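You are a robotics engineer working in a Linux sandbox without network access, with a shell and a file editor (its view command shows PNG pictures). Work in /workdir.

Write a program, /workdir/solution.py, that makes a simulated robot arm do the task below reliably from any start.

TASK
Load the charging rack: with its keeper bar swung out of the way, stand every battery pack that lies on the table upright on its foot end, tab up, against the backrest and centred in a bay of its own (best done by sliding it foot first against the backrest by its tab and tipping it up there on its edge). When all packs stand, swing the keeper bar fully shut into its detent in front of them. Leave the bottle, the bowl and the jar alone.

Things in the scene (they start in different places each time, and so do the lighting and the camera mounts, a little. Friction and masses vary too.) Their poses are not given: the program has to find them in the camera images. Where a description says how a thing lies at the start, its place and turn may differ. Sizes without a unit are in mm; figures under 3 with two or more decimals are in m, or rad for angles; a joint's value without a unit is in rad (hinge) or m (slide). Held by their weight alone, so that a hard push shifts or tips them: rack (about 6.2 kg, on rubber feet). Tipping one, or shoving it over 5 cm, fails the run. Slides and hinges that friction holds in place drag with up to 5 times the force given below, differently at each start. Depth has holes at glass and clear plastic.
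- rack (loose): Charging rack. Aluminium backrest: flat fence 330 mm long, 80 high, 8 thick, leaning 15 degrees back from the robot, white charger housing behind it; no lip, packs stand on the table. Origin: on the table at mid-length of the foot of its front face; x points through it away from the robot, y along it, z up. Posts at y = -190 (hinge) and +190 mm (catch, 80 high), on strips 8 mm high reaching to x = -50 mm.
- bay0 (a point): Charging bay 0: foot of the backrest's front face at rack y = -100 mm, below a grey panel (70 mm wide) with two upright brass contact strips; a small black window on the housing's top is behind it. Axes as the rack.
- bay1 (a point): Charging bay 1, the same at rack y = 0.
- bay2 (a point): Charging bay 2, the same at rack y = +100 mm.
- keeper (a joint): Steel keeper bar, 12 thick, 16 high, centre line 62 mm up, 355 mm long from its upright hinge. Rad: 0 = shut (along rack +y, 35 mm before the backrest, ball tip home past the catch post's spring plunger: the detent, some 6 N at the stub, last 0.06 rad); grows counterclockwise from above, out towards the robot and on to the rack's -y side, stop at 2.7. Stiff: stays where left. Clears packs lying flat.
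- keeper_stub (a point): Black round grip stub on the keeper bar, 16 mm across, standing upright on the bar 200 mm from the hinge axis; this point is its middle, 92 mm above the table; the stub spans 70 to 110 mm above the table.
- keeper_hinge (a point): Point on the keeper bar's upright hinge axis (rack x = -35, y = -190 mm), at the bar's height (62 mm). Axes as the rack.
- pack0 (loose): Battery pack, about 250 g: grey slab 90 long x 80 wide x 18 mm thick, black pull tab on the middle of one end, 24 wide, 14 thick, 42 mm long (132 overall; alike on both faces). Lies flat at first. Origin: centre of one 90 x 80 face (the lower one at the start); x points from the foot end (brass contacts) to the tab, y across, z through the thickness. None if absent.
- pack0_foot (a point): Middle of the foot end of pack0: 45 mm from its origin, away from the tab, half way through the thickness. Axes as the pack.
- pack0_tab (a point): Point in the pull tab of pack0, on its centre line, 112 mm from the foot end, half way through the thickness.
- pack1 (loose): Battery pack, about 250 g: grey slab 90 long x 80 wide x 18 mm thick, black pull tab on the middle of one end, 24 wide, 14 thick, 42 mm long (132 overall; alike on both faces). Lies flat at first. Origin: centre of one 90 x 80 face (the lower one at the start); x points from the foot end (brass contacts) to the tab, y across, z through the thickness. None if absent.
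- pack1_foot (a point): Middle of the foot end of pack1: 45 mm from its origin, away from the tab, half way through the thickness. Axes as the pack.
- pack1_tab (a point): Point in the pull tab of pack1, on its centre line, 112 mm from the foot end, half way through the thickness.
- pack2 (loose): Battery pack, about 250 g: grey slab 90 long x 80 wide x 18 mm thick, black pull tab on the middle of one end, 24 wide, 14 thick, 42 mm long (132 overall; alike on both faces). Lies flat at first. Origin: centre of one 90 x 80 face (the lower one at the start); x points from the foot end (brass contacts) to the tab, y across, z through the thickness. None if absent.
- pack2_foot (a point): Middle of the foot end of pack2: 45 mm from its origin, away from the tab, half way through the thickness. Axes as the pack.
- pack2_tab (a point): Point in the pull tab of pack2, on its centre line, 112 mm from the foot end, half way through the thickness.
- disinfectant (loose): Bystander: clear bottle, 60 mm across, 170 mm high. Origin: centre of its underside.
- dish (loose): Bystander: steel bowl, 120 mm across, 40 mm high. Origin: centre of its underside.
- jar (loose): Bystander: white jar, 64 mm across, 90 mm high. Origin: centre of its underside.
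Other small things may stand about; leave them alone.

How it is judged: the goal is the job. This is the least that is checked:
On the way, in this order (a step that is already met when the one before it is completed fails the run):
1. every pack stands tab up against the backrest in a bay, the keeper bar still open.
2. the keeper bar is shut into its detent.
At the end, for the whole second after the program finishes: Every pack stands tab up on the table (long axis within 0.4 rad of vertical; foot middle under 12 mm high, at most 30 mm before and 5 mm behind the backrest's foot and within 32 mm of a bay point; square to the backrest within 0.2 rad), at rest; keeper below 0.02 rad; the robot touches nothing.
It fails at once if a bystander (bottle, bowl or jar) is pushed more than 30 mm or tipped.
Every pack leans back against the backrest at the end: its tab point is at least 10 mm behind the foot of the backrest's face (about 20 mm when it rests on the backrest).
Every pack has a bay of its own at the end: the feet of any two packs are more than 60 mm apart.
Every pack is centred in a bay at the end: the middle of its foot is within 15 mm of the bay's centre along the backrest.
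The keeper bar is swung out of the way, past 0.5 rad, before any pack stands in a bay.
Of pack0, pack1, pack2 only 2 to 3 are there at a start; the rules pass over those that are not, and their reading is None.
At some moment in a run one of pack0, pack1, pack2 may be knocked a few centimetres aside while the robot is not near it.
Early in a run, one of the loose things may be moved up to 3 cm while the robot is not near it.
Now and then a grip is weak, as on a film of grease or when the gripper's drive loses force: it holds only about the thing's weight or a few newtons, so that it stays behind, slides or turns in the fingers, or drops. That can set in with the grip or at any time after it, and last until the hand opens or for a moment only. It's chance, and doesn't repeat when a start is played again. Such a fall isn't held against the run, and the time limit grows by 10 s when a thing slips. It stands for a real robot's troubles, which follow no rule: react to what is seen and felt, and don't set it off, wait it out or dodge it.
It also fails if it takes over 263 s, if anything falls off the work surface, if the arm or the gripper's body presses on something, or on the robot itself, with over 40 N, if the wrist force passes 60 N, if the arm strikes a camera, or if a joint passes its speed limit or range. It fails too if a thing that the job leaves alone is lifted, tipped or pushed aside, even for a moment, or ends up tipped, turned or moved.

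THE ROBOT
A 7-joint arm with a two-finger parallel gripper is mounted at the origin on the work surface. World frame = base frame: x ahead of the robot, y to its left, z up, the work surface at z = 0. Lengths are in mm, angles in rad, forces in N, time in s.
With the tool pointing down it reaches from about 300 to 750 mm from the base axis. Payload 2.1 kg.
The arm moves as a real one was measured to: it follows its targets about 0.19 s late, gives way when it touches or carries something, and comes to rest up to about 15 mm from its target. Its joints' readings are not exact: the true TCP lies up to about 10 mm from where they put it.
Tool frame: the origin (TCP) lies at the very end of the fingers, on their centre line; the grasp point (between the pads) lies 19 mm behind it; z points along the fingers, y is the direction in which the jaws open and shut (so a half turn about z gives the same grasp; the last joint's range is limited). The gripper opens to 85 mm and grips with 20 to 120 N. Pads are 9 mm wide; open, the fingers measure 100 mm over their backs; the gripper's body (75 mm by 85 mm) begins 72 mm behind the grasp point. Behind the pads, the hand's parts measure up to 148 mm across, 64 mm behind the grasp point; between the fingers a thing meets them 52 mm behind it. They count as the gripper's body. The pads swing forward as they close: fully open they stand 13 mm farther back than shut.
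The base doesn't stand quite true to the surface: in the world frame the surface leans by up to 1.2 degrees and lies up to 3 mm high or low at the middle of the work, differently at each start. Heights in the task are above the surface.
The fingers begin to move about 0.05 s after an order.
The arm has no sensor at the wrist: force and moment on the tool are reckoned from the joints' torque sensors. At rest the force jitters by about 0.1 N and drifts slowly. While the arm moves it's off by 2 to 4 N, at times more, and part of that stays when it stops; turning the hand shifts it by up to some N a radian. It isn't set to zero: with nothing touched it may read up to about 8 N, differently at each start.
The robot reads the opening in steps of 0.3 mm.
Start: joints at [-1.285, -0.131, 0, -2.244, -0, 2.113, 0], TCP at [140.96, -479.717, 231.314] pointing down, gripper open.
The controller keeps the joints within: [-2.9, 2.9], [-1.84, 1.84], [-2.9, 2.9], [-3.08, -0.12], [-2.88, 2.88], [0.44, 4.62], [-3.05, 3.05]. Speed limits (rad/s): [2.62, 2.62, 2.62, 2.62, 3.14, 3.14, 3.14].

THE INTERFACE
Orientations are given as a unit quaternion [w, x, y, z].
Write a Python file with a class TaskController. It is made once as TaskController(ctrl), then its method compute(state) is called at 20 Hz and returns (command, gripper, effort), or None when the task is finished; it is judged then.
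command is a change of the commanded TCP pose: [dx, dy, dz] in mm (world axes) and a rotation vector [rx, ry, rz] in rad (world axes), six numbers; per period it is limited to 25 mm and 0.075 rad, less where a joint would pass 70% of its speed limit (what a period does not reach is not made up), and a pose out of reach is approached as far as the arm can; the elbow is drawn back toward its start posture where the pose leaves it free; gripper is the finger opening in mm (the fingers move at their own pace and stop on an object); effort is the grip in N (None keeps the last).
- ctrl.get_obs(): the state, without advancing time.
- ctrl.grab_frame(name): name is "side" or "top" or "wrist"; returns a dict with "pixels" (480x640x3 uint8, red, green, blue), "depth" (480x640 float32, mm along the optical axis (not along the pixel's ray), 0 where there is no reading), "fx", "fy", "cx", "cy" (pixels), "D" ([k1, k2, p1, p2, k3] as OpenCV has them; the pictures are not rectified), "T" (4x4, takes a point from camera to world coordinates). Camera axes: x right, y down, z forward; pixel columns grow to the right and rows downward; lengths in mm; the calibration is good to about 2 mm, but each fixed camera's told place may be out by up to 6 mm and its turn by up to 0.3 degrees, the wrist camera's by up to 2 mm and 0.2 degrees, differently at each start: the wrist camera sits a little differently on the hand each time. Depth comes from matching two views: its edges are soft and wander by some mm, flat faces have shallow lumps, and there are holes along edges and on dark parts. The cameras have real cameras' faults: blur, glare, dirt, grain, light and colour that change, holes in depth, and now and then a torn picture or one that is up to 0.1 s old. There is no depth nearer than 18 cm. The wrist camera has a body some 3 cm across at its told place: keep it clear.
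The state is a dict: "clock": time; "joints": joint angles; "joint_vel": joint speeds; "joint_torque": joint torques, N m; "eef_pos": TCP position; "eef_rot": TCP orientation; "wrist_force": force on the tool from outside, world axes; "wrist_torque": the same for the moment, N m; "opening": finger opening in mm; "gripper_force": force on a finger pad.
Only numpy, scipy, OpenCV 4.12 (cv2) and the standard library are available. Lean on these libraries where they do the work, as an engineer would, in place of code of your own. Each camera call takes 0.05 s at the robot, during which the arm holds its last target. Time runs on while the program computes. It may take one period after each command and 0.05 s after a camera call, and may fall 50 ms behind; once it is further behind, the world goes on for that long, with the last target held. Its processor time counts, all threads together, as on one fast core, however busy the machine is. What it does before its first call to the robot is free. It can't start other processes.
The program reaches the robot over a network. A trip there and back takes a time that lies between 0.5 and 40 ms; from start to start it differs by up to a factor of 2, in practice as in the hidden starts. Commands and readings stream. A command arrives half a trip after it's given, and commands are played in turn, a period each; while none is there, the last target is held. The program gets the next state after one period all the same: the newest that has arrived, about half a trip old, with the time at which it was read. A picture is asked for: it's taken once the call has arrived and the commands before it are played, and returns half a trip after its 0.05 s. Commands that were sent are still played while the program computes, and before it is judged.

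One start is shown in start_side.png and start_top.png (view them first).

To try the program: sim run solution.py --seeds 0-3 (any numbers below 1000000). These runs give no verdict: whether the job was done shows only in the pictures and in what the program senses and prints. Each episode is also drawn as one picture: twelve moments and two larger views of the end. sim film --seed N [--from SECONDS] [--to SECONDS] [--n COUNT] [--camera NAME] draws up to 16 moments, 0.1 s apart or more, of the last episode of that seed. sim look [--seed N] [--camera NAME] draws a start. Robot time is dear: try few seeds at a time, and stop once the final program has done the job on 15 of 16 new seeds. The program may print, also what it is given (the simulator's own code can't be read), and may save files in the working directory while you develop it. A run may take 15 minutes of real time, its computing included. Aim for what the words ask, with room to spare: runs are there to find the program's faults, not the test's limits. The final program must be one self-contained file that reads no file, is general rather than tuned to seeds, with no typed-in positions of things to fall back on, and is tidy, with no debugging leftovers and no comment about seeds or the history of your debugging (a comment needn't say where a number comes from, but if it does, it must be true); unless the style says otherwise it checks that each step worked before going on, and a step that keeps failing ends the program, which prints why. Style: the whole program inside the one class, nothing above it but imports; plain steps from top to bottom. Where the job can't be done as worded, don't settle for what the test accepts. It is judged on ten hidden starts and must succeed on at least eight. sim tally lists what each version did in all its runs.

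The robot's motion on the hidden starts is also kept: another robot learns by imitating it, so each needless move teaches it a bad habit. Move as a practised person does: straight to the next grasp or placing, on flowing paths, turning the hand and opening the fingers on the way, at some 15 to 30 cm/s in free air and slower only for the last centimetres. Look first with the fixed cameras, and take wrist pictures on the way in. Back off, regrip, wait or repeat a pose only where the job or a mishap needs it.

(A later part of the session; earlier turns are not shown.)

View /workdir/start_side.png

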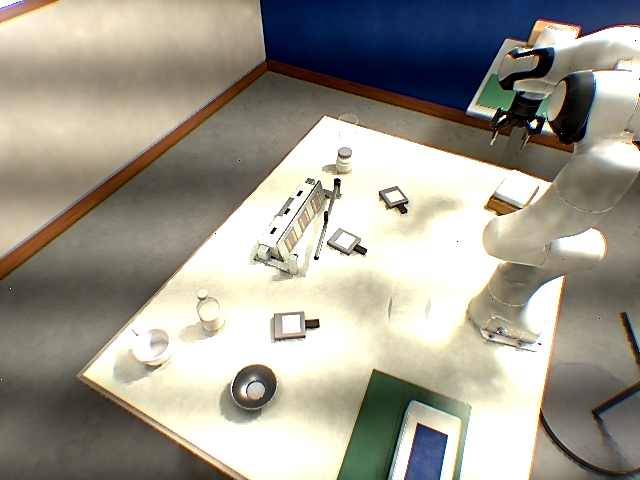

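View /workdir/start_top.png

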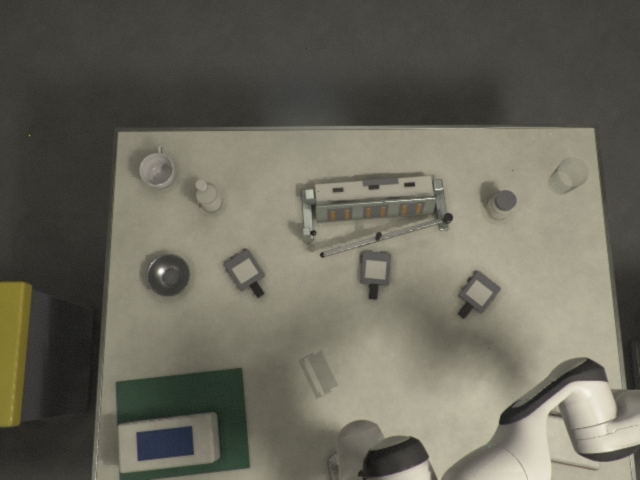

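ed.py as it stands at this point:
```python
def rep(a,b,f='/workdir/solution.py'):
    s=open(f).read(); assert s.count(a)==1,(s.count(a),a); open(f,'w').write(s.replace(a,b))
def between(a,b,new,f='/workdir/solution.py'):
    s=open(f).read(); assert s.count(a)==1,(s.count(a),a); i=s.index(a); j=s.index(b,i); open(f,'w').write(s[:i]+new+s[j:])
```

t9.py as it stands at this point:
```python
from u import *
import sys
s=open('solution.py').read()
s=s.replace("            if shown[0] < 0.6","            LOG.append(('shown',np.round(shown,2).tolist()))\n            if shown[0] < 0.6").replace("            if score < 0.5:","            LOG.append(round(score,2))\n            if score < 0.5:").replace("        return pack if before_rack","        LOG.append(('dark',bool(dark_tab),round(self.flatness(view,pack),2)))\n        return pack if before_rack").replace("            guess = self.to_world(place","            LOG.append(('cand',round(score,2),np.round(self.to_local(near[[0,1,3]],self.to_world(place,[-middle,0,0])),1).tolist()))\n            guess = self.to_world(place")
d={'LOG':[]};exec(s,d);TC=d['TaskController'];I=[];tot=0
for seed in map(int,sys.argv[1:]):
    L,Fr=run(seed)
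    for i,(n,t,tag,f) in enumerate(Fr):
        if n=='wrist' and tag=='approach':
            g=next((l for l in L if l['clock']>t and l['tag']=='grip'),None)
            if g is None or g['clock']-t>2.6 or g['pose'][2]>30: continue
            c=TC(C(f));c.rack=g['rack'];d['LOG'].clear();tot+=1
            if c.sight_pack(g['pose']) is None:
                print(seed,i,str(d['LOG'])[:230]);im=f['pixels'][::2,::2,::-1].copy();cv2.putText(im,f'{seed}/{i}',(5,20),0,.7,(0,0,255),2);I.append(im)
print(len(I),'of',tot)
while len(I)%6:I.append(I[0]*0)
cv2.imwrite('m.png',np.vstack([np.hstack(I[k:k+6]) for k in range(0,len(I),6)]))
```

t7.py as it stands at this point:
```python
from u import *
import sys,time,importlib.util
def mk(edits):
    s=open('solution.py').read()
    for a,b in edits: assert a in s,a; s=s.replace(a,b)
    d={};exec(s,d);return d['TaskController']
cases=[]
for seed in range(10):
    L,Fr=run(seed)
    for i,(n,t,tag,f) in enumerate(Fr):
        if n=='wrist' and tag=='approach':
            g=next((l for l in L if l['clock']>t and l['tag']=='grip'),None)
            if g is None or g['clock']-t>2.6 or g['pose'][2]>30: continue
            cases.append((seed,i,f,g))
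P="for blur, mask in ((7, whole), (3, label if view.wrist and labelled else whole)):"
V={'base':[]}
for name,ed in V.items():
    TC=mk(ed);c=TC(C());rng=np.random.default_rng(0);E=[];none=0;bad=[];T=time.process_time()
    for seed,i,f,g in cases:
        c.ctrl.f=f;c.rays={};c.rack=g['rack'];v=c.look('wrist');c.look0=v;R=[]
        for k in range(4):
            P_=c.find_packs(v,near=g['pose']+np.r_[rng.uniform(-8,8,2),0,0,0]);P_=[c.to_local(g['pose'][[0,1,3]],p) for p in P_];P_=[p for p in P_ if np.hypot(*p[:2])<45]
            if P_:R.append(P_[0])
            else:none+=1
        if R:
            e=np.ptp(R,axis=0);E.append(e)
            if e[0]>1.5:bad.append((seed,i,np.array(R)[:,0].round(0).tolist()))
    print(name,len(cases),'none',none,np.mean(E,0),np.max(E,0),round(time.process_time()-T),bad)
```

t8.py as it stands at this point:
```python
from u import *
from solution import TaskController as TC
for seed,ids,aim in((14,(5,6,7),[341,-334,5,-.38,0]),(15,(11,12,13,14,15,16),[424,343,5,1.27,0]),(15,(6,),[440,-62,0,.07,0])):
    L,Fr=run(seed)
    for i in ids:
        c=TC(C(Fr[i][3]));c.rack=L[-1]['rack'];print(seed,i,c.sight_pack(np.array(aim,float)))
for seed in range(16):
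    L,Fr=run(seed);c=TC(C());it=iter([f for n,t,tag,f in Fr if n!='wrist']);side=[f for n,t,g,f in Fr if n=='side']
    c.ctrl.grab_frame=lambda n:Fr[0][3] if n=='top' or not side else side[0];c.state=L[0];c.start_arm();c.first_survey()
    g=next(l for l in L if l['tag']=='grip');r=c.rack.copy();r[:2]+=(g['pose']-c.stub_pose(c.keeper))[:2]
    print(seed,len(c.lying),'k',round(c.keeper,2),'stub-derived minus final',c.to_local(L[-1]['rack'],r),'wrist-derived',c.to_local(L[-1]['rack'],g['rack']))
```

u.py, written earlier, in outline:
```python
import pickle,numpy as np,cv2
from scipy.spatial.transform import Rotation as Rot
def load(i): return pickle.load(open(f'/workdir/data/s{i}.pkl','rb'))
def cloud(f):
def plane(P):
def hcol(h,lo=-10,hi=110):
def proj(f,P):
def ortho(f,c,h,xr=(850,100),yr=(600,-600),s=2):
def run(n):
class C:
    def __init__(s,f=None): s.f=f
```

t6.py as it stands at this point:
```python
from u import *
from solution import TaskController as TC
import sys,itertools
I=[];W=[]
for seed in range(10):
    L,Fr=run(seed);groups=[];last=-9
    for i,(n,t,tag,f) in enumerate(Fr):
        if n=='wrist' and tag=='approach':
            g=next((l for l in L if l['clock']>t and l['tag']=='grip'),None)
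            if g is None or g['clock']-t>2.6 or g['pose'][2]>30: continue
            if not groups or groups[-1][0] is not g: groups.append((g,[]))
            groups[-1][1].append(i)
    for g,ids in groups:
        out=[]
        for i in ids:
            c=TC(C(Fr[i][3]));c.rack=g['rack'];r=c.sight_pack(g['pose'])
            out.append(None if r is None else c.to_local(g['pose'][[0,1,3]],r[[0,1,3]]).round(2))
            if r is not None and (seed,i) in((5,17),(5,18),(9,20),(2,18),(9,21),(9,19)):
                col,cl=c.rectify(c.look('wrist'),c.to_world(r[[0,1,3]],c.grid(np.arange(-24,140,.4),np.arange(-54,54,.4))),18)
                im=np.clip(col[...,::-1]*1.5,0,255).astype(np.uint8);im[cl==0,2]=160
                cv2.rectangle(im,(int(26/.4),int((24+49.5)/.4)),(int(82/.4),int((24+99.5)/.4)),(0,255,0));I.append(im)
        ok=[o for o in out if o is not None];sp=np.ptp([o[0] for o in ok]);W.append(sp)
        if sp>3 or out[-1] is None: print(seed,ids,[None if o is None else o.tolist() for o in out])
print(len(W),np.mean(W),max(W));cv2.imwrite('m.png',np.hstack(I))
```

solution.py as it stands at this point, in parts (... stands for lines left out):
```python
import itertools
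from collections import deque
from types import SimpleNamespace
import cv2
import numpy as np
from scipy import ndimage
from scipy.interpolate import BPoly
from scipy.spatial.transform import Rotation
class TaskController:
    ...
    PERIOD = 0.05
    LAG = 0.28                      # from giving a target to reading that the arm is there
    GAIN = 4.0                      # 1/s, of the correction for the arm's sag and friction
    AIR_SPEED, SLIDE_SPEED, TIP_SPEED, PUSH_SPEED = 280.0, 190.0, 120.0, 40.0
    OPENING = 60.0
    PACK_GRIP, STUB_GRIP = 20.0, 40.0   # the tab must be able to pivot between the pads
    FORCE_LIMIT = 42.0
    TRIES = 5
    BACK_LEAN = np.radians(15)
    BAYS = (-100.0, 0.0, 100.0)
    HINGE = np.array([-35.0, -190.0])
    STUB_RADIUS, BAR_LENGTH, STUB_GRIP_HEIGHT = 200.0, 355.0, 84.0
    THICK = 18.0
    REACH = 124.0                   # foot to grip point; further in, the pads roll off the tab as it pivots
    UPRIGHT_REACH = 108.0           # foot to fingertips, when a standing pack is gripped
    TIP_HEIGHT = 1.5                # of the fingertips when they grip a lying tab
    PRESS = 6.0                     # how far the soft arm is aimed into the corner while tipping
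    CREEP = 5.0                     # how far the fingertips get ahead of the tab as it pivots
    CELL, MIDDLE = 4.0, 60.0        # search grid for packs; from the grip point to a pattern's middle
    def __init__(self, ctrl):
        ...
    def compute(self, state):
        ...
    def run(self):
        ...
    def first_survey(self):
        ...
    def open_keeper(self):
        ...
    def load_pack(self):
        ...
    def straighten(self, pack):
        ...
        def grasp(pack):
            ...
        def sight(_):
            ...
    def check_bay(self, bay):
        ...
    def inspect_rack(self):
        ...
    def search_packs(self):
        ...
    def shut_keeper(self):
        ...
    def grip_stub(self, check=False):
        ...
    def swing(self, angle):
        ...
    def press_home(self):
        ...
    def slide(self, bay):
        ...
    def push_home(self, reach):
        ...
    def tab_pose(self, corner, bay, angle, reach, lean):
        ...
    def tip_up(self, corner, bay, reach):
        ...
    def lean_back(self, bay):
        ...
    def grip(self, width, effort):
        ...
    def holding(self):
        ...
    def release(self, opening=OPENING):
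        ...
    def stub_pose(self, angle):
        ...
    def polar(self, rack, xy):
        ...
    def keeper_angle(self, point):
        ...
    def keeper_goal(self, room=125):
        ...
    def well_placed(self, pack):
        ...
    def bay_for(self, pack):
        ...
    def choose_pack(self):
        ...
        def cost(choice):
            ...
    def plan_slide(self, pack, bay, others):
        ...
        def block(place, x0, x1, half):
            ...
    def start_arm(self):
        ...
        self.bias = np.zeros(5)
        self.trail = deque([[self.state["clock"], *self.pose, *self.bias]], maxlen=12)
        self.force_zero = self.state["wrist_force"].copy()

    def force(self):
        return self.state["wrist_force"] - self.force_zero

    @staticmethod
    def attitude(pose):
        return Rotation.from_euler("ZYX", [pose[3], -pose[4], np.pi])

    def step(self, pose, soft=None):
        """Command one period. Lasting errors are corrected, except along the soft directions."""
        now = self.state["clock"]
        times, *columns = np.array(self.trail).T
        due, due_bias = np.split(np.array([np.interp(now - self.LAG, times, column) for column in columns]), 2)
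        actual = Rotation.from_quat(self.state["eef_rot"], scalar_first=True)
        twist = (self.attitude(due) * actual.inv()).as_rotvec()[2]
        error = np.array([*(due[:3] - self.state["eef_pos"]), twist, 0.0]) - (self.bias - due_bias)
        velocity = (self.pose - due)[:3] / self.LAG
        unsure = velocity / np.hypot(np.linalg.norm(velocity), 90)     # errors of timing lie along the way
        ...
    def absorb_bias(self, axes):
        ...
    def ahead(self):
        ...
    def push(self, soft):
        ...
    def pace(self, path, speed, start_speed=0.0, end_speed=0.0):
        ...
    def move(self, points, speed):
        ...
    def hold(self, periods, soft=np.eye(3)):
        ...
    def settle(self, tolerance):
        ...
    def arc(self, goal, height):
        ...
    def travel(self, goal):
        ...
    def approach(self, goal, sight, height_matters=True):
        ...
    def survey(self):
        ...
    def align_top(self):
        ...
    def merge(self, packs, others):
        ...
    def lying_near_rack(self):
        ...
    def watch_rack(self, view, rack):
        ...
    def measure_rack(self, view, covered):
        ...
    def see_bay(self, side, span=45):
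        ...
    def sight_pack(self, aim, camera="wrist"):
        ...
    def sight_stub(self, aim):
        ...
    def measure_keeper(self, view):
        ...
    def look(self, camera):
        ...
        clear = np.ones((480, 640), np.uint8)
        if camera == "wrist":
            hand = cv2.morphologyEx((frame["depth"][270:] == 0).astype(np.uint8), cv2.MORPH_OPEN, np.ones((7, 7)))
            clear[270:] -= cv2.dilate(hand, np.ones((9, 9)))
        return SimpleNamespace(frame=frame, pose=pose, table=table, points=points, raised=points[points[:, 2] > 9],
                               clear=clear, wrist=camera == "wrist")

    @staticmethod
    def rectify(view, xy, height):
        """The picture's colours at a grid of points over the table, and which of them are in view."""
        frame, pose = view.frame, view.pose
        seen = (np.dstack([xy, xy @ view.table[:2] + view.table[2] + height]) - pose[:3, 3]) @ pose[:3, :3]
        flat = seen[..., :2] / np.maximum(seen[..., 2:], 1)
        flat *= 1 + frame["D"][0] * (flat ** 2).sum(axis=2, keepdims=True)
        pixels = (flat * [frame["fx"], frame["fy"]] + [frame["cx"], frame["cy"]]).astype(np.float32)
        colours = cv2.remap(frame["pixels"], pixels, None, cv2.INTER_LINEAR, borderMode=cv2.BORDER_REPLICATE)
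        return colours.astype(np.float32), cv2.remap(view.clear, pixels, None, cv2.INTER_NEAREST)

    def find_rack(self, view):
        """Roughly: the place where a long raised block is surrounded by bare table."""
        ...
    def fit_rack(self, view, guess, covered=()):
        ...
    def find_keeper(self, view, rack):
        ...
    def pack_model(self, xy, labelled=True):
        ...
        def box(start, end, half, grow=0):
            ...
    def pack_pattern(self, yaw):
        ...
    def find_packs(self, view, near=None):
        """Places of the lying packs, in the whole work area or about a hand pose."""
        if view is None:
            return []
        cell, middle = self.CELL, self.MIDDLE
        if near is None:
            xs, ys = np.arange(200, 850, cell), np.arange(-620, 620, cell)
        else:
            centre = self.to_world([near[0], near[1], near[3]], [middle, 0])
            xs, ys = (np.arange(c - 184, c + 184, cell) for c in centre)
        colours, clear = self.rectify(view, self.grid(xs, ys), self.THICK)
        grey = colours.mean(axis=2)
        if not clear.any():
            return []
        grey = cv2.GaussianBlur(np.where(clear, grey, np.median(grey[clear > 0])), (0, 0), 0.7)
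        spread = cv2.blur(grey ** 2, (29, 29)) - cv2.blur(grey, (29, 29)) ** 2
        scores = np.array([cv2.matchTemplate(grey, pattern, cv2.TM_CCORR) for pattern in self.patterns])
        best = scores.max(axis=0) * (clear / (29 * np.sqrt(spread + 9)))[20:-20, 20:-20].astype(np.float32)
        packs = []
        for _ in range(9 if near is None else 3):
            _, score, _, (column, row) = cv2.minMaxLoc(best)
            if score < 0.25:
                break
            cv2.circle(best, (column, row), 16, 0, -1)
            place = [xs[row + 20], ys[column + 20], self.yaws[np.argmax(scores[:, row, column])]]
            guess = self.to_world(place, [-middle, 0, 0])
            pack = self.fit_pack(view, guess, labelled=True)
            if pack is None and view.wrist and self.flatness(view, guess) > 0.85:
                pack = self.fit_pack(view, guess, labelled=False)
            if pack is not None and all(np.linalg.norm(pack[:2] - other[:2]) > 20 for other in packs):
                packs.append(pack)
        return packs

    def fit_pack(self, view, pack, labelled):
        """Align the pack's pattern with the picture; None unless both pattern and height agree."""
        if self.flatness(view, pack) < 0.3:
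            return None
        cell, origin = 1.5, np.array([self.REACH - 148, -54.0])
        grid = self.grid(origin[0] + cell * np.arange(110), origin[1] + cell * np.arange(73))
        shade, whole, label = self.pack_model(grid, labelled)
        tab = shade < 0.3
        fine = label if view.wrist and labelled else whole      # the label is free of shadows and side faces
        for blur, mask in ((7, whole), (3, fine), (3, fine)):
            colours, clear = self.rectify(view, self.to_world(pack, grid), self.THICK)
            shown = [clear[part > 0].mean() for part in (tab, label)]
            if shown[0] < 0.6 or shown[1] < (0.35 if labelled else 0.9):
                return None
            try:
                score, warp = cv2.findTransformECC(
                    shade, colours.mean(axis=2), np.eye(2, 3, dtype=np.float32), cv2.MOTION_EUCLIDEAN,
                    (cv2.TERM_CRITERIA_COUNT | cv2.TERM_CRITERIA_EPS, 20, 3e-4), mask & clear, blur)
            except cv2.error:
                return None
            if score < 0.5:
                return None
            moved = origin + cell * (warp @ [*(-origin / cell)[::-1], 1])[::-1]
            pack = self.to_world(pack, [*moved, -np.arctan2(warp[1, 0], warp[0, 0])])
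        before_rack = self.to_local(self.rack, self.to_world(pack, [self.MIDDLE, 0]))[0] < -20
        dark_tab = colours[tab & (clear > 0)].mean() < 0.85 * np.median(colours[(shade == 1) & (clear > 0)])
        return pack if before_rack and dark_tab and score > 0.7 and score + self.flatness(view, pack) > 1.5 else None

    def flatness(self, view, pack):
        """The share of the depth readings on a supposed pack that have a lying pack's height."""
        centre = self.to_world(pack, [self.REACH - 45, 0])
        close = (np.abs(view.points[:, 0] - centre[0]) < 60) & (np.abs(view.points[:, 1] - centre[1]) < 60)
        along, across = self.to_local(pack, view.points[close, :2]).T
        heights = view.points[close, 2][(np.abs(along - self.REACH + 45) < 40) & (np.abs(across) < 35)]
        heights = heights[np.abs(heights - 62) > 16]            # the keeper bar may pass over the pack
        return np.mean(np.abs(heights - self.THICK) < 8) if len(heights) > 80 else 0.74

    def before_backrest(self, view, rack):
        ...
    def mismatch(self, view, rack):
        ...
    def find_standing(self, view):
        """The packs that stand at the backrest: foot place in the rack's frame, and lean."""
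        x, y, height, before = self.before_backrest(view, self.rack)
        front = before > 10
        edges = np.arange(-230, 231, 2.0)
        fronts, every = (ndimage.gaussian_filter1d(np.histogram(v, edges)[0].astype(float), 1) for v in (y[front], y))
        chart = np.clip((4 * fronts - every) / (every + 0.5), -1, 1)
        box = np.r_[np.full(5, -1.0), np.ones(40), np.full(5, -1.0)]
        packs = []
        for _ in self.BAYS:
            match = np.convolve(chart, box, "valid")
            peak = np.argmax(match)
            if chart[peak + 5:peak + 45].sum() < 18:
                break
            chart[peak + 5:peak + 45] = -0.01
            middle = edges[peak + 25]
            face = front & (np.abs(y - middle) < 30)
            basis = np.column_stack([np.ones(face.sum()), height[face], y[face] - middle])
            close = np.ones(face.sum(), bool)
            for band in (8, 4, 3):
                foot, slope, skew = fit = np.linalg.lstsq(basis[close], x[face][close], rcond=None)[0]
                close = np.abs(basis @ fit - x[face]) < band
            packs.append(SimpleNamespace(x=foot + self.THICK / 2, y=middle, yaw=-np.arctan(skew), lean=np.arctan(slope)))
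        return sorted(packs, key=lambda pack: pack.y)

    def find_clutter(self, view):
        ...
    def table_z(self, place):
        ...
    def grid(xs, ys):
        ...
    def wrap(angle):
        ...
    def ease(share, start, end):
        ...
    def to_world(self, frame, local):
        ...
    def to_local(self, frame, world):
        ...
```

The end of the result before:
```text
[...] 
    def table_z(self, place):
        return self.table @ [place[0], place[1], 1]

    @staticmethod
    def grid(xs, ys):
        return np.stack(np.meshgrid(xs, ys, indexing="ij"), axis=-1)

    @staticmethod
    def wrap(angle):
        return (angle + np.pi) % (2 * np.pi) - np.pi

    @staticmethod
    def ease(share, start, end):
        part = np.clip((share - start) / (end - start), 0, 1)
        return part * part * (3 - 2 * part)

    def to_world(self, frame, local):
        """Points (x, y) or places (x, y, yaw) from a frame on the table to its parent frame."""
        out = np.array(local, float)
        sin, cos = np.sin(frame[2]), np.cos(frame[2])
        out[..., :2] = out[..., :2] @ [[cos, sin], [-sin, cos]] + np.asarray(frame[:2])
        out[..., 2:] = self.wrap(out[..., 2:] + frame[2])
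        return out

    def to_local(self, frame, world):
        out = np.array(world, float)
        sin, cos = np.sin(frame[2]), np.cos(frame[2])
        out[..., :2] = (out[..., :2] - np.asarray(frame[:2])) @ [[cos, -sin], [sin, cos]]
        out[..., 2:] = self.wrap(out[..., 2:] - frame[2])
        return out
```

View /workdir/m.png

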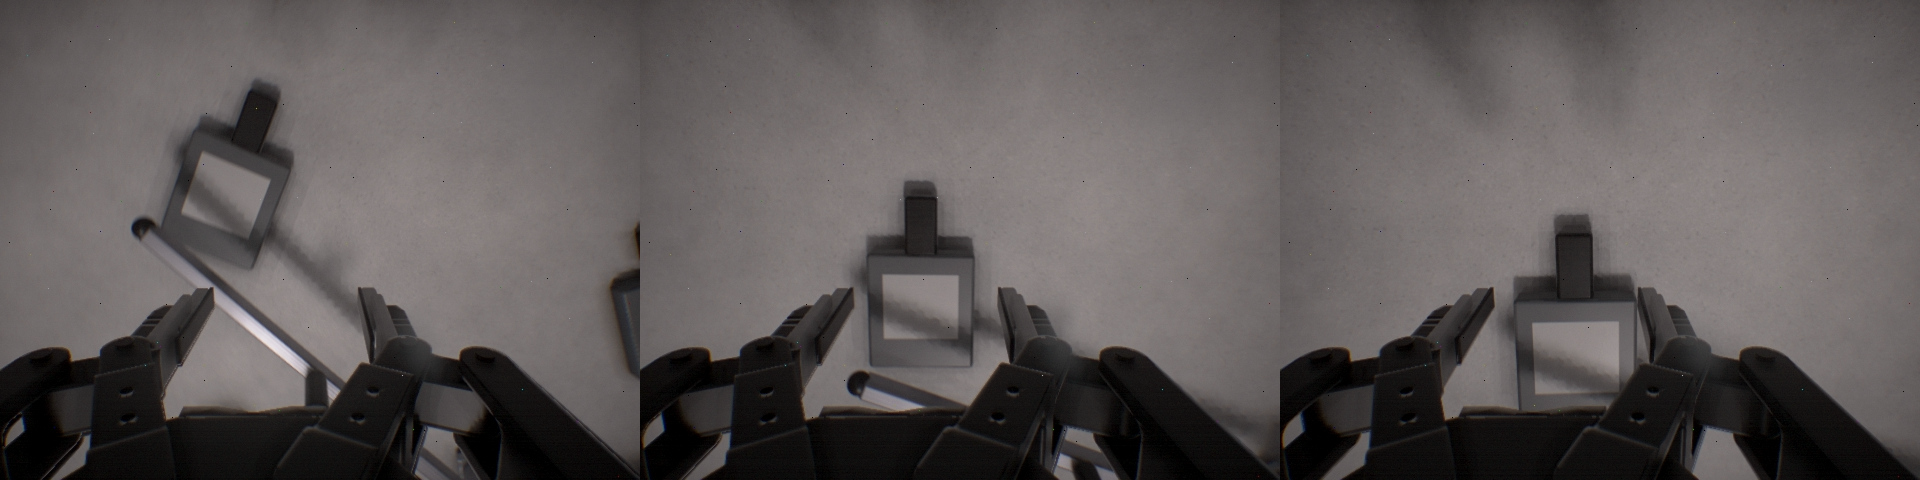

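```bash
cd /workdir && cat > e1.py <<'E'
from ed import *
rep('''        fine = label if view.wrist and labelled else whole      # the label is free of shadows and side faces
        for blur, mask in ((7, whole), (3, fine), (3, fine)):
''','''        close_up = view.wrist and labelled
        for blur, by_label in ((7, False), (3, close_up), (3, close_up)):
''')
rep('''            try:
                score, warp = cv2.findTransformECC(
                    shade, colours.mean(axis=2), np.eye(2, 3, dtype=np.float32), cv2.MOTION_EUCLIDEAN,
                    (cv2.TERM_CRITERIA_COUNT | cv2.TERM_CRITERIA_EPS, 20, 3e-4), mask & clear, blur)
''','''            images, mask = [shade, colours.mean(axis=2)], whole & clear
            if by_label:                        # the label's sharp edges are not shifted by shadows or side faces
                images = [log - cv2.GaussianBlur(log, (0, 0), 3) for log in (np.log(image + 0.1) for image in images)]
                mask = label & cv2.erode(clear, np.ones((5, 5)))
            try:
                score, warp = cv2.findTransformECC(
                    *images, np.eye(2, 3, dtype=np.float32), cv2.MOTION_EUCLIDEAN,
                    (cv2.TERM_CRITERIA_COUNT | cv2.TERM_CRITERIA_EPS, 20, 3e-4), mask, blur)
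''')
rep('''        packs = []
        for _ in range(9 if near is None else 3):
            _, score, _, (column, row) = cv2.minMaxLoc(best)
            if score < 0.25:
                break
            cv2.circle(best, (column, row), 16, 0, -1)
            place = [xs[row + 20], ys[column + 20], self.yaws[np.argmax(scores[:, row, column])]]
            guess = self.to_world(place, [-middle, 0, 0])
            pack =''','''        guesses = []
        for _ in range(9 if near is None else 3):
            _, score, _, (column, row) = cv2.minMaxLoc(best)
            if score < 0.25:
                break
            cv2.circle(best, (column, row), 16, 0, -1)
            place = [xs[row + 20], ys[column + 20], self.yaws[np.argmax(scores[:, row, column])]]
            guesses.append(self.to_world(place, [-middle, 0, 0]))
        if near is not None:                    # the search can miss a pack that a finger partly hides
            guesses.append(near[[0, 1, 3]])
        packs = []
        for guess in guesses:
            pack =''')
rep('''            if pack is not None and all(np.linalg.norm(pack[:2] - other[:2]) > 20 for other in packs):
                packs.append(pack)
''','''            if pack is not None:
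                packs = self.merge(packs, [pack])
''')
E
python3 e1.py; sed -i 's/\.replace("            guess = self.to_world(place".*$//' t9.py; python3 t9.py $(seq 0 15); sed -i 's/for seed in range(10)/for seed in range(16)/' t6.py t7.py; python3 t7.py; python3 t6.py; python3 t8.py | head -10
```

```text
0 6 [('shown', [1.0, 0.28]), ('shown', [1.0, 0.28]), ('shown', [1.0, 0.19]), ('shown', [1.0, 0.19])]
3 12 [('shown', [0.55, 0.24]), ('shown', [0.55, 0.24])]
3 13 [('shown', [1.0, 0.77]), 0.84, ('shown', [1.0, 0.73]), ('shown', [1.0, 0.77]), ('shown', [1.0, 0.6]), 0.85, ('shown', [1.0, 0.66]), ('shown', [1.0, 0.6])]
3 26 [('shown', [0.98, 0.12]), ('shown', [0.98, 0.12])]
4 16 [('shown', [0.65, 0.08]), ('shown', [0.65, 0.08])]
5 16 [('shown', [0.98, 0.05]), ('shown', [0.99, 0.1]), ('shown', [0.99, 0.1])]
5 17 [('shown', [1.0, 0.83]), 0.83, ('shown', [1.0, 0.86]), 0.31, ('shown', [1.0, 0.83])]
9 5 [('shown', [0.98, 0.06]), ('shown', [0.98, 0.06])]
13 18 [('shown', [0.84, 0.12]), ('shown', [0.84, 0.12])]
14 6 [('shown', [1.0, 1.0]), 0.76, ('shown', [1.0, 1.0]), ('shown', [1.0, 1.0]), ('shown', [1.0, 1.0]), 0.76, ('shown', [1.0, 1.0]), ('shown', [1.0, 1.0]), 0.67, ('shown', [1.0, 1.0]), 0.18]
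14 7 [('shown', [1.0, 0.95]), 0.78, ('shown', [1.0, 0.96]), ('shown', [1.0, 0.95]), ('shown', [1.0, 0.97]), 0.76, ('shown', [1.0, 0.97]), ('shown', [1.0, 0.97])]
11 of 144
base 144 none 54 [0.018 0.059 0.001] [0.116 0.218 0.003] 44 []
1 [11, 12, 13] [[6.54, 0.19, -0.02], [3.28, 0.63, -0.02], [0.65, 1.11, -0.02]]
2 [10, 11, 12] [[-0.09, -3.82, -0.02], [-5.82, 0.76, -0.02], [-0.27, 0.66, -0.01]]
2 [16, 17, 18] [[2.84, -6.44, -0.02], [4.41, -4.67, -0.02], [0.25, 1.67, -0.02]]
3 [11, 12, 13] [[-4.07, -5.51, 0.06], None, None]
6 [8, 9, 10] [[-2.64, -0.75, 0.0], [0.59, -1.47, -0.0], [-0.29, 0.09, -0.0]]
7 [16, 17, 18] [[-4.48, -5.69, 0.03], [-1.36, -3.95, 0.04], [-0.21, -1.69, 0.04]]
10 [11, 12, 13] [[-3.14, -4.59, -0.01], [-0.29, -2.26, 0.0], [0.02, -0.09, 0.0]]
11 [5, 6, 7] [[0.59, -2.08, 0.0], [-2.9, -1.02, -0.0], [0.22, 1.06, -0.0]]
14 [5, 6, 7] [[11.94, -0.24, -0.09], None, None]
48 1.8541666666666667 5.89
14 5 [ 342.562 -333.853    7.166   -0.406    0.   ]
14 6 None
14 7 None
15 11 None
15 12 None
15 13 [424.729 342.102   7.668   1.277   0.   ]
15 14 [424.795 342.881   7.665   1.278   0.   ]
15 15 [424.177 343.419   7.59    1.277   0.   ]
15 16 [423.647 343.6     7.536   1.273   0.   ]
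15 6 None
```

```bash
cd /workdir && cat > e2.py <<'E'
from ed import *
between('''            images, mask = [shade, colours''','''            try:
                score, warp''','''            images, mask, warp = [shade, colours.mean(axis=2)], whole & clear, np.eye(2, 3, dtype=np.float32)
            if by_label:                        # the label's sharp edges are not shifted by shadows or side faces
                images = [log - cv2.GaussianBlur(log, (0, 0), 2) for log in (np.log(image + 0.1) for image in images)]
                usable = cv2.erode(clear, np.ones((5, 5)))
                match = cv2.matchTemplate(images[1] * usable, (images[0] * label)[8:-8, 8:-8], cv2.TM_CCORR)
                warp[:, 2] = np.subtract(cv2.minMaxLoc(match)[3], 8)
                mask = np.roll(label, warp[::-1, 2].astype(int), (0, 1)) & usable
''')
rep("*images, np.eye(2, 3, dtype=np.float32), cv2.MOTION_EUCLIDEAN,","*images, warp, cv2.MOTION_EUCLIDEAN,")
E
python3 e2.py;  python3 t9.py $(seq 0 15); python3 t7.py; python3 t6.py; python3 t8.py | head -10
```

```text
0 6 [('shown', [1.0, 0.28]), ('shown', [1.0, 0.28]), ('shown', [1.0, 0.19]), ('shown', [1.0, 0.19])]
2 17 [('shown', [1.0, 0.48]), 0.85, ('shown', [1.0, 0.5]), 0.61, ('shown', [1.0, 0.59]), 0.65, ('dark', True, np.float64(0.84)), ('shown', [1.0, 0.48])]
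3 11 [('shown', [1.0, 0.64]), 0.82, ('shown', [1.0, 0.57]), 0.66, ('shown', [1.0, 0.68]), 0.67, ('dark', True, np.float64(0.84)), ('shown', [1.0, 0.64]), ('shown', [1.0, 0.41]), 0.89, ('shown', [1.0, 0.5]), 0.67, ('shown', [1.0, 0.67])
3 12 [('shown', [0.55, 0.24]), ('shown', [0.55, 0.24])]
3 13 [('shown', [1.0, 0.77]), 0.84, ('shown', [1.0, 0.73]), 0.55, ('shown', [1.0, 0.87]), 0.55, ('dark', True, np.float64(0.86)), ('shown', [1.0, 0.77]), ('shown', [1.0, 0.6]), 0.85, ('shown', [1.0, 0.66]), 0.56, ('shown', [1.0, 0.87])
3 26 [('shown', [0.98, 0.12]), ('shown', [0.98, 0.12])]
4 16 [('shown', [0.65, 0.08]), ('shown', [0.65, 0.08])]
5 16 [('shown', [0.98, 0.05]), ('shown', [0.99, 0.1]), ('shown', [0.99, 0.1])]
5 17 [('shown', [1.0, 0.83]), 0.83, ('shown', [1.0, 0.86]), 0.41, ('shown', [1.0, 0.83])]
9 5 [('shown', [0.98, 0.06]), ('shown', [0.98, 0.06])]
13 18 [('shown', [0.84, 0.12]), ('shown', [0.84, 0.12])]
11 of 144
base 144 none 49 [0.017 0.057 0.001] [0.098 0.252 0.003] 46 []
1 [11, 12, 13] [[6.5, 0.26, -0.03], [3.31, 0.6, -0.02], [0.64, 1.14, -0.02]]
2 [10, 11, 12] [[-0.1, -3.78, -0.02], [-5.81, 0.81, -0.02], [-0.29, 0.72, -0.01]]
14 5 [ 342.552 -333.706    7.161   -0.408    0.   ]
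14 6 [ 342.44  -331.82     6.806   -0.398    0.   ]
14 7 [ 342.806 -330.15     6.81    -0.401    0.   ]
15 11 None
15 12 None
15 13 [424.775 342.073   7.669   1.277   0.   ]
15 14 [424.81  342.869   7.665   1.278   0.   ]
15 15 [424.24  343.389   7.591   1.278   0.   ]
15 16 [423.756 343.539   7.537   1.273   0.   ]
15 6 None
Traceback (most recent call last):
  File "/workdir/t6.py", line 22, in <module>
    ok=[o for o in out if o is not None];sp=np.ptp([o[0] for o in ok]);W.append(sp)
                                            ~~~~~~^^^^^^^^^^^^^^^^^^^^
ValueError: zero-size array to reduction operation maximum which has no identity
```

```bash
cd /workdir && cat > t10.py <<'E'
from u import *
from solution import TaskController as TC
I=[]
for seed,i in ((2,17),(3,11),(3,13),(5,17),(14,6),(14,7),(15,6)):
    L,Fr=run(seed);n,t,tag,f=Fr[i]
    g=next((l for l in L if l['clock']>t and l['tag']=='grip'),None)
    c=TC(C(f));v=c.look('wrist');p=g['pose'][[0,1,3]]
    if seed==15:p=np.array([440,-62,.07])
    col,cl=c.rectify(v,c.to_world(p,c.grid(-24+1.5*np.arange(110),-54+1.5*np.arange(73))),18)
    lg=np.log(col.mean(2)+.1);hp=lg-cv2.GaussianBlur(lg,(0,0),2)
    im=np.clip(col[...,::-1]*1.5,0,255).astype(np.uint8);im[cl==0,2]=160
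    I.append(cv2.resize(np.vstack([im,np.dstack([np.clip(128+hp*400,0,255).astype(np.uint8)]*3)]),None,fx=3.5,fy=3.5,interpolation=0))
cv2.imwrite('m.png',np.hstack(I))
E
python3 t10.py
```

View /workdir/m.png

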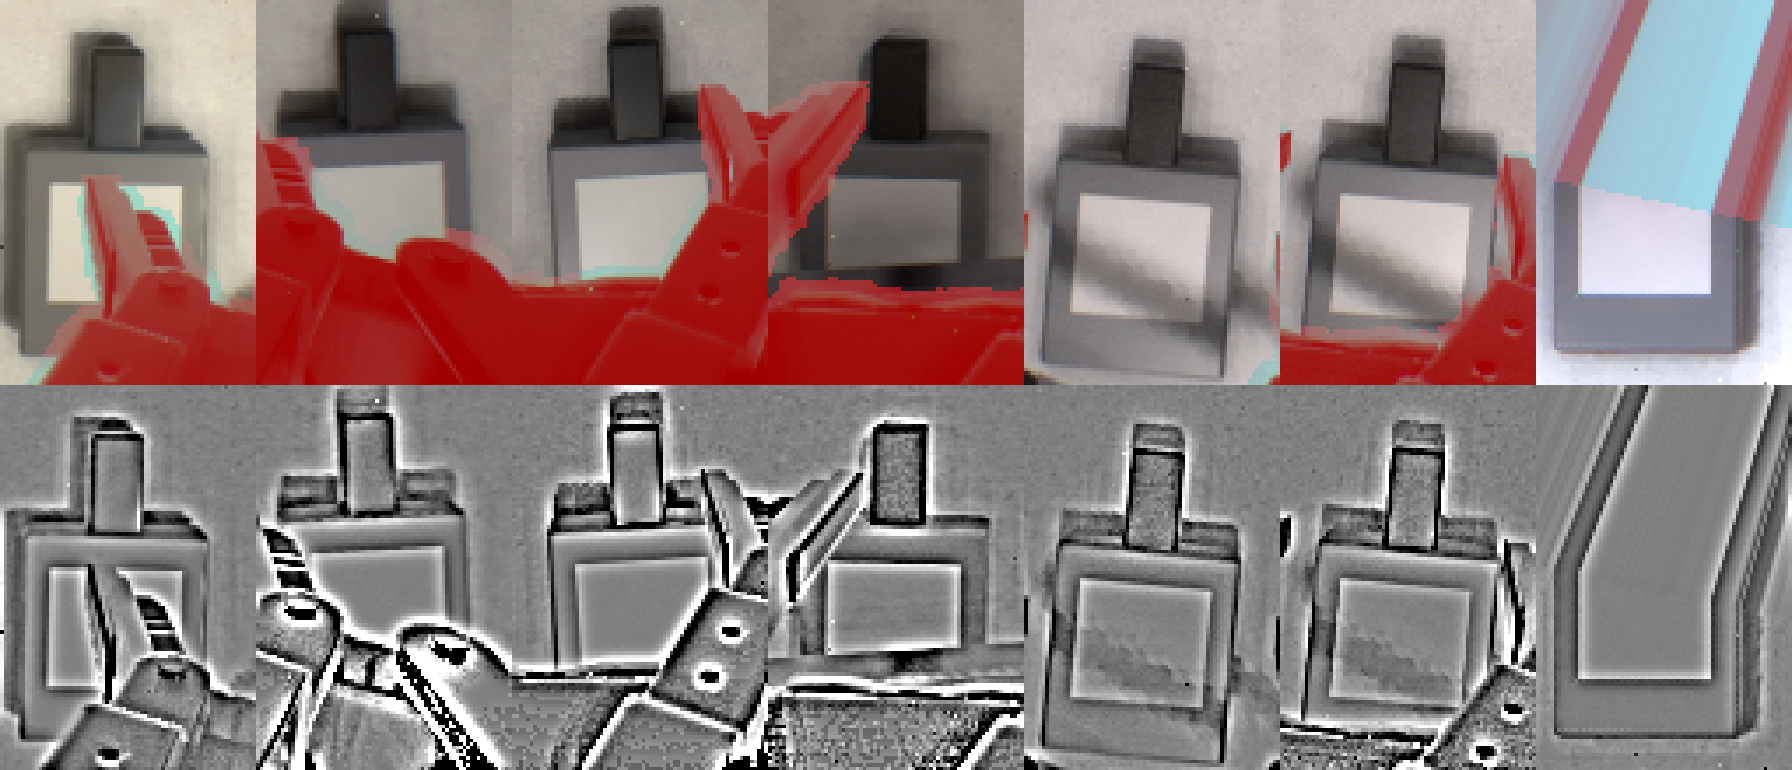

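```bash
cd /workdir && cat > e3.py <<'E'
from ed import *
between('''                images = [log - cv2''','''            try:
                score, warp''','''                images = [self.sharp_edges(image, clear) for image in images]
                match = cv2.matchTemplate(images[1], (images[0] * label)[8:-8, 8:-8], cv2.TM_CCORR)
                warp[:, 2] = np.subtract(cv2.minMaxLoc(match)[3], 8)
                mask = np.roll(label, warp[::-1, 2].astype(int), (0, 1)) & clear
''')
rep('''    def flatness(self''','''    @staticmethod
    def sharp_edges(image, clear):
        """Contrast with the near surroundings, without the hand and without soft changes of the light."""
        log, weight = np.log(image + 0.1), clear.astype(np.float32)
        around = cv2.GaussianBlur(log * weight, (0, 0), 2) / (cv2.GaussianBlur(weight, (0, 0), 2) + 1e-6)
        return np.clip(log - around, -0.25, 0.25) * weight

    def flatness(self''')
E
python3 e3.py;  python3 t9.py $(seq 0 15); python3 t7.py; sed -i 's/;sp=np.ptp(\[o\[0\] for o in ok\])/;sp=np.ptp([o[0] for o in ok] or [0])/' t6.py; python3 t6.py; python3 t8.py | head -10
```

```text
0 6 [('shown', [1.0, 0.28]), ('shown', [1.0, 0.28]), ('shown', [1.0, 0.19]), ('shown', [1.0, 0.19])]
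3 12 [('shown', [0.55, 0.24]), ('shown', [0.55, 0.24])]
3 13 [('shown', [1.0, 0.77]), 0.84, ('shown', [1.0, 0.73]), 0.57, ('shown', [1.0, 0.88]), 0.53, ('dark', True, np.float64(0.89)), ('shown', [1.0, 0.77]), ('shown', [1.0, 0.6]), 0.85, ('shown', [1.0, 0.66]), 0.57, ('shown', [1.0, 0.87])
3 26 [('shown', [0.98, 0.12]), ('shown', [0.98, 0.12])]
4 16 [('shown', [0.65, 0.08]), ('shown', [0.65, 0.08])]
5 16 [('shown', [0.98, 0.05]), ('shown', [0.99, 0.1]), ('shown', [0.99, 0.1])]
5 17 [('shown', [1.0, 0.83]), 0.83, ('shown', [1.0, 0.86]), 0.26, ('shown', [1.0, 0.83])]
9 5 [('shown', [0.98, 0.06]), ('shown', [0.98, 0.06])]
13 18 [('shown', [0.84, 0.12]), ('shown', [0.84, 0.12])]
9 of 144
base 144 none 41 [0.017 0.057 0.001] [0.078 0.238 0.003] 45 []
1 [11, 12, 13] [[6.55, 0.09, -0.02], [3.25, 0.93, -0.02], [0.82, 0.85, -0.02]]
2 [10, 11, 12] [[-0.1, -3.81, -0.02], [-5.8, 0.78, -0.02], [-0.05, 0.13, -0.0]]
2 [16, 17, 18] [[2.83, -6.49, -0.02], [4.35, -4.68, -0.02], [0.19, 1.45, -0.02]]
3 [11, 12, 13] [[-4.14, -5.34, 0.05], None, None]
6 [8, 9, 10] [[-2.64, -0.74, 0.0], [0.57, -1.48, -0.0], [-0.37, 0.07, -0.0]]
7 [16, 17, 18] [[-4.47, -5.7, 0.03], [-1.32, -4.04, 0.04], [-21.05, 126.5, -0.08]]
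10 [11, 12, 13] [[-3.15, -4.55, -0.01], [-0.2, -2.04, -0.0], [-0.02, -0.04, -0.0]]
11 [5, 6, 7] [[0.6, -2.11, 0.0], [-2.89, -1.0, -0.0], [0.2, 1.08, 0.0]]
48 2.1722916666666667 19.73
14 5 [ 342.551 -333.703    7.161   -0.408    0.   ]
14 6 [ 342.44  -331.812    6.806   -0.399    0.   ]
14 7 [ 342.982 -330.2      6.814   -0.401    0.   ]
15 11 None
15 12 None
15 13 [424.743 342.063   7.668   1.276   0.   ]
15 14 [424.443 342.957   7.658   1.275   0.   ]
15 15 [423.9   343.445   7.584   1.276   0.   ]
15 16 [423.616 343.569   7.534   1.273   0.   ]
15 6 None
```

```bash
cd /workdir && cat > t10.py <<'E'
from u import *
s=open('solution.py').read()
s=s.replace("            if score < 0.5:","            LOG.append((score,images,mask,warp,by_label))\n            if score < 0.5:")
d={'LOG':[]};exec(s,d);TC=d['TaskController']
I=[]
for seed,i in ((2,17),(3,11),(3,13),(5,17),(7,18),(14,6),(14,7)):
    L,Fr=run(seed);n,t,tag,f=Fr[i]
    g=next((l for l in L if l['clock']>t and l['tag']=='grip'),None)
    c=TC(C(f));c.rack=g['rack'];v=c.look('wrist');p=g['pose'][[0,1,3]]
    d['LOG'].clear();r=c.fit_pack(v,p,True);print(seed,i,r,[round(l[0],2) for l in d['LOG']])
    sc,im,m,w,b=d['LOG'][-1]
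    o=[np.dstack([np.clip(128+hp*400,0,255).astype(np.uint8)]*3) for hp in im];o[1][m==0,2]=200
    I.append(cv2.resize(np.vstack(o),None,fx=3.5,fy=3.5,interpolation=0))
cv2.imwrite('m.png',np.hstack(I))
E
python3 t10.py
```

View /workdir/m.png

```text
2 17 [410.455 374.512   0.316] [0.85, 0.92, 0.93]
3 11 [417.007 274.611   0.926] [0.89, 0.98, 0.99]
3 13 None [0.85, 0.57, 0.52]
5 17 None [0.83, 0.26]
7 18 None [0.85, 0.6, 0.54]
14 6 [ 342.433 -331.829   -0.398] [0.76, 0.85, 0.86]
14 7 [ 342.987 -330.197   -0.401] [0.76, 0.83, 0.85]
```

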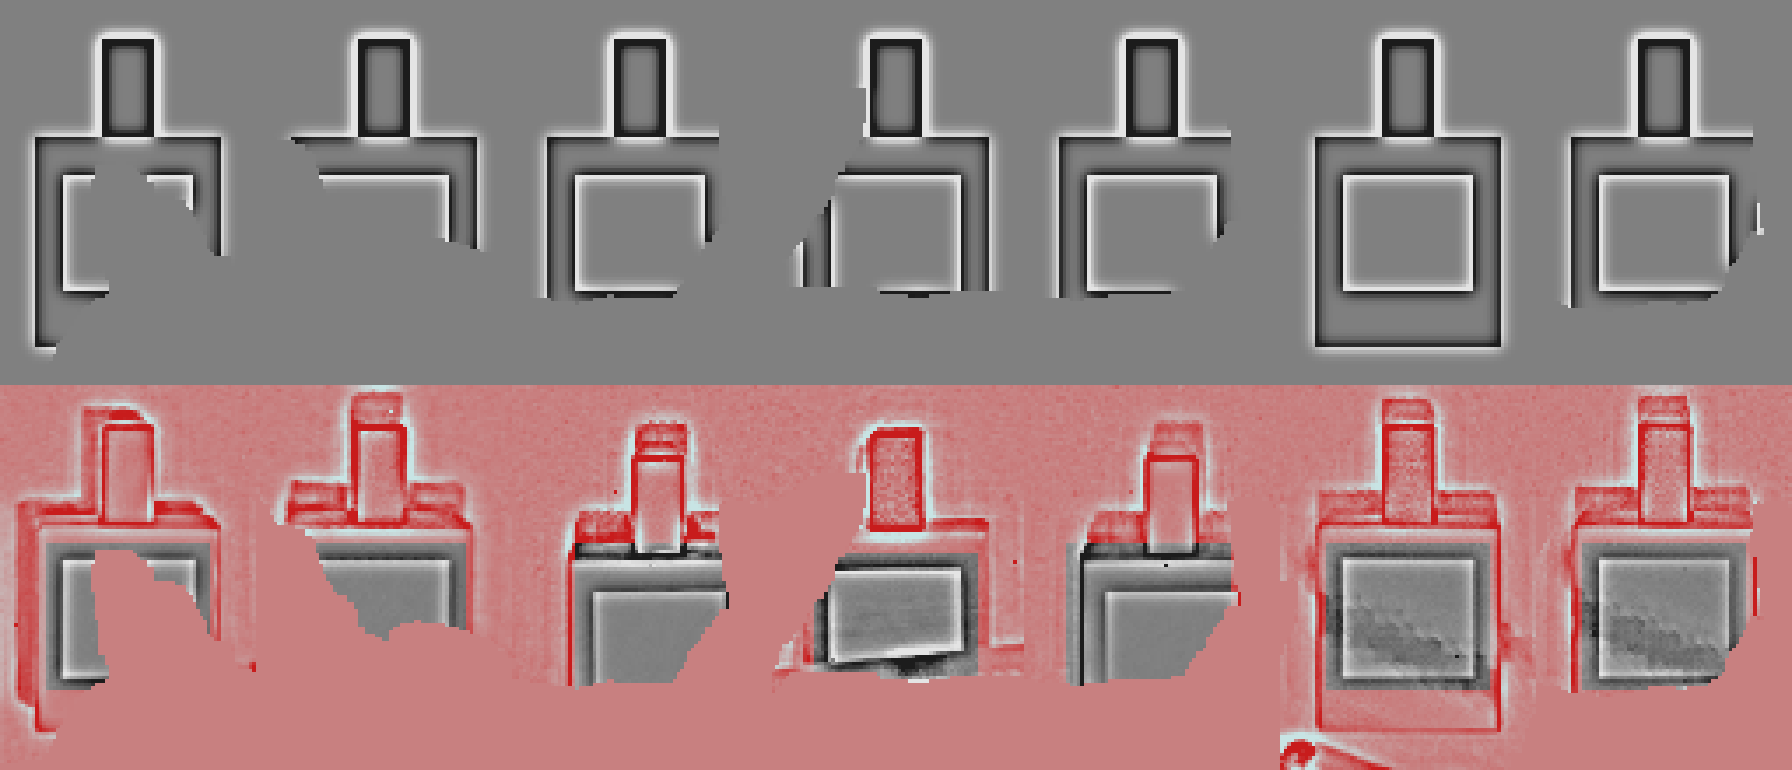

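```bash
cd /workdir && python3 - <<'E'
from ed import *
rep("(images[0] * label)[8:-8, 8:-8]","(images[0] * (whole + label))[7:-7, 7:-7]")
rep("[3], 8)","[3], 7)")
E
python3 t9.py $(seq 0 15); python3 t7.py; python3 t6.py; python3 t8.py | head -10; python3 t1.py | cut -c1-200
```

```text
0 6 [('shown', [1.0, 0.28]), ('shown', [1.0, 0.28]), ('shown', [1.0, 0.19]), ('shown', [1.0, 0.19])]
3 11 [('shown', [1.0, 0.64]), 0.82, ('shown', [1.0, 0.57]), 0.68, ('shown', [1.0, 0.67]), 0.67, ('dark', True, np.float64(0.84)), ('shown', [1.0, 0.64]), ('shown', [1.0, 0.41]), 0.89, ('shown', [1.0, 0.5]), 0.68, ('shown', [1.0, 0.67])
3 12 [('shown', [0.55, 0.24]), ('shown', [0.55, 0.24])]
3 13 [('shown', [1.0, 0.77]), 0.84, ('shown', [1.0, 0.73]), 0.62, ('shown', [1.0, 0.78]), 0.56, ('dark', True, np.float64(0.89)), ('shown', [1.0, 0.77]), ('shown', [1.0, 0.6]), 0.85, ('shown', [1.0, 0.66]), 0.64, ('shown', [1.0, 0.76])
3 26 [('shown', [0.98, 0.12]), ('shown', [0.98, 0.12])]
3 27 [('shown', [1.0, 0.77]), 0.81, ('shown', [1.0, 0.75]), 0.64, ('shown', [1.0, 0.82]), 0.61, ('dark', True, np.float64(0.9)), ('shown', [1.0, 0.77]), ('shown', [1.0, 0.64]), 0.91, ('shown', [1.0, 0.69]), 0.64, ('shown', [1.0, 0.82])
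4 16 [('shown', [0.65, 0.08]), ('shown', [0.65, 0.08])]
5 16 [('shown', [0.98, 0.05]), ('shown', [0.99, 0.1]), ('shown', [0.99, 0.1])]
5 17 [('shown', [1.0, 0.83]), 0.83, ('shown', [1.0, 0.86]), 0.32, ('shown', [1.0, 0.83])]
9 5 [('shown', [0.98, 0.06]), ('shown', [0.98, 0.06])]
13 18 [('shown', [0.84, 0.12]), ('shown', [0.84, 0.12])]
11 of 144
base 144 none 51 [0.017 0.059 0.001] [0.078 0.231 0.002] 45 []
1 [11, 12, 13] [[6.54, 0.13, -0.02], [3.25, 0.93, -0.02], [0.82, 0.85, -0.02]]
2 [10, 11, 12] [[-0.01, -3.88, -0.02], [-5.8, 0.74, -0.02], [-0.06, 0.12, -0.0]]
2 [16, 17, 18] [[2.82, -6.47, -0.02], [4.35, -4.68, -0.02], [0.19, 1.45, -0.02]]
3 [11, 12, 13] [None, None, None]
6 [8, 9, 10] [[-2.64, -0.74, 0.0], [0.57, -1.48, -0.0], [-0.37, 0.07, -0.0]]
7 [16, 17, 18] [[-4.47, -5.72, 0.03], [-1.31, -4.01, 0.04], [-21.05, 126.5, -0.08]]
10 [11, 12, 13] [[-3.16, -4.59, -0.01], [-0.2, -2.14, -0.0], [-0.03, -0.04, -0.0]]
11 [5, 6, 7] [[0.6, -2.11, 0.0], [-2.89, -1.0, -0.0], [0.2, 1.08, 0.0]]
48 2.1654166666666668 19.740000000000002
14 5 [ 342.551 -333.703    7.161   -0.408    0.   ]
14 6 [ 342.44  -331.812    6.806   -0.399    0.   ]
14 7 [ 342.979 -330.204    6.814   -0.401    0.   ]
15 11 None
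15 12 None
15 13 [424.75  342.065   7.668   1.276   0.   ]
15 14 [424.436 342.961   7.658   1.275   0.   ]
15 15 [423.912 343.442   7.584   1.276   0.   ]
15 16 [423.616 343.569   7.534   1.273   0.   ]
15 6 None
0 [678.732  45.017  -0.137] 0.411 goal 1.85 [[433.12, 253.57, -0.01], [469.45, -4.56, -0.01]] (np.int64(1), -100.0) 0.86 0.059
   side [677.     41.     -0.125] [674.62   44.322  -0.137] 0.4286035470252797 [[424.8, 257.2, -0.1], [462.8, 3.7, -0.1]]
1 [660.677 -16.018   0.159] 0.315 goal 2.05 [[420.22, -85.78, -0.22], [337.39, -288.97, -0.68]] (np.int64(0), 0.0) 0.87 0.032
   side [665.    -31.      0.125] [664.297 -26.553   0.121] 0.34398805507075947 [[341.9, -296.6, -0.7], [423.3, -91.8, -0.3]]
2 [678.848 -79.486  -0.134] 0.525 goal 2.04 [[397.7, -207.25, -0.46], [408.28, 372.12, 0.33], [455.81, 56.91, -0.43]] (np.int64(0), -100.0) 0.51 0.014
   side [677.    -79.     -0.125] [678.879 -65.631  -0.114] 0.5289822160549204 [[407.4, 383.0, 0.3], [401.2, -199.7, -0.5], [459.3, 66.2, -0.5]]
3 [698.6    22.358   0.033] 0.809 goal 2.65 [[435.65, -363.81, -0.01], [409.72, 274.92, 0.89]] (np.int64(0), -100.0) 1.02 0.012
   side [695.     23.      0.062] [695.042  18.998   0.023] 0.7773613413866525 [[405.5, 284.4, 0.8], [432.9, -356.4, -0.0]]
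4 [653.62  -37.378  -0.141] 0.311 goal 2.63 [[468.45, 198.4, 0.33], [377.9, -295.89, -1.01], [433.55, -53.43, -0.35]] (np.int64(2), 0.0) 0.55 0.017
   side [659.    -43.     -0.125] [659.057 -24.866  -0.125] 0.31952835284097647 [[471.4, 204.7, 0.3], [387.1, -295.1, -1.0], [441.0, -48.8, -0.4]]
5 [639.252  89.109  -0.057] 0.777 goal 2.65 [[395.13, -292.68, -0.64], [354.12, 377.36, 0.3], [434.25, 22.88, -0.47]] (np.int64(2), 0.0) 0.53 0.013
   side [641.     83.     -0.062] [639.676  91.599  -0.052] 0.7761345499764604 [[352.0, 384.2, 0.3], [400.2, -286.6, -0.7]]
6 [693.347 -81.399  -0.02 ] 0.935 goal 2.34 [[512.28, 109.68, 0.85], [461.95, -279.61, -0.39]] (np.int64(1), -100.0) 0.89 0.043
   side [701.    -79.     -0.062] [696.489 -75.211  -0.046] 0.9548251586088038 [[510.9, 120.0, 0.8], [462.5, -266.8, -0.4]]
7 [700.7   -82.978  -0.096] 0.744 goal 1.85 [[446.08, 80.59, 0.55], [364.64, 179.07, 0.44], [383.08, -181.11, -0.43]] (np.int64(2), -100.0) 0.57 0.019
   side [701.    -85.     -0.062] [701.589 -67.505  -0.079] 0.7583429766353004 [[362.7, 190.9, 0.4], [383.9, -170.5, -0.5]]
8 [666.549  41.222   0.086] 0.705 goal 2.2 [[356.67, 222.9, 0.22], [385.27, -214.09, -0.63]] (np.int64(1), -100.0) 1.03 0.012
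   side [671.     35.      0.062] [666.763  36.737   0.099] 0.7104065352292253 [[351.8, 224.5, 0.2], [383.4, -215.5, -0.7]]
9 [717.86   58.397   0.089] 0.417 goal 2.08 [[526.35, -93.78, 0.48], [374.14, 293.29, 0.26], [384.16, -197.75, -0.06]] (np.int64(0), 0.0) 0.56 0.016
   side [719.     59.      0.062] [713.452  62.156   0.106] 0.42341728973316733 [[366.0, 302.7, 0.2], [381.0, -190.0, -0.1], [523.2, -90.4, 0.5]]
10 [693.848 -25.863  -0.119] 0.268 goal 2.59 [[306.64, 282.05, 0.48], [405.13, -301.5, -0.14], [521.99, 1.92, 0.36]] (np.int64(1), -100.0) 0.56 0.016
   side [695.    -19.     -0.125] [691.052 -15.481  -0.103] 0.27061253914030137 [[301.9, 296.5, 0.4], [404.8, -287.2, -0.2], [519.4, 16.9, 0.3]]
11 [ 613.732 -116.054   -0.139] 0.925 goal 2.41 [[480.25, 280.45, 0.19], [413.04, 149.01, -0.06], [311.3, -340.74, -0.83]] (np.int64(2), -100.0) 0.53 0.014
   side [ 629.    -121.      -0.125] [ 628.139 -108.295   -0.139] 0.9371474752300195 [[494.6, 280.2, 0.2], [426.1, 154.0, -0.1]]
[698.6    22.358   0.033] [520.671 -35.484  78.802  -0.729   0.   ]
a None 0.018 0.111 None None
b None 0.009 0.023 [701.497  24.454   0.05 ] [522.172 -34.996  86.781  -0.709   0.   ]
c None 0.009 0.023 [703.47   23.518   0.05 ] [528.178 -34.445  86.527  -0.734   0.   ]
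d None 0.008 0.103 None None
e None 0.013 0.059 None None
```

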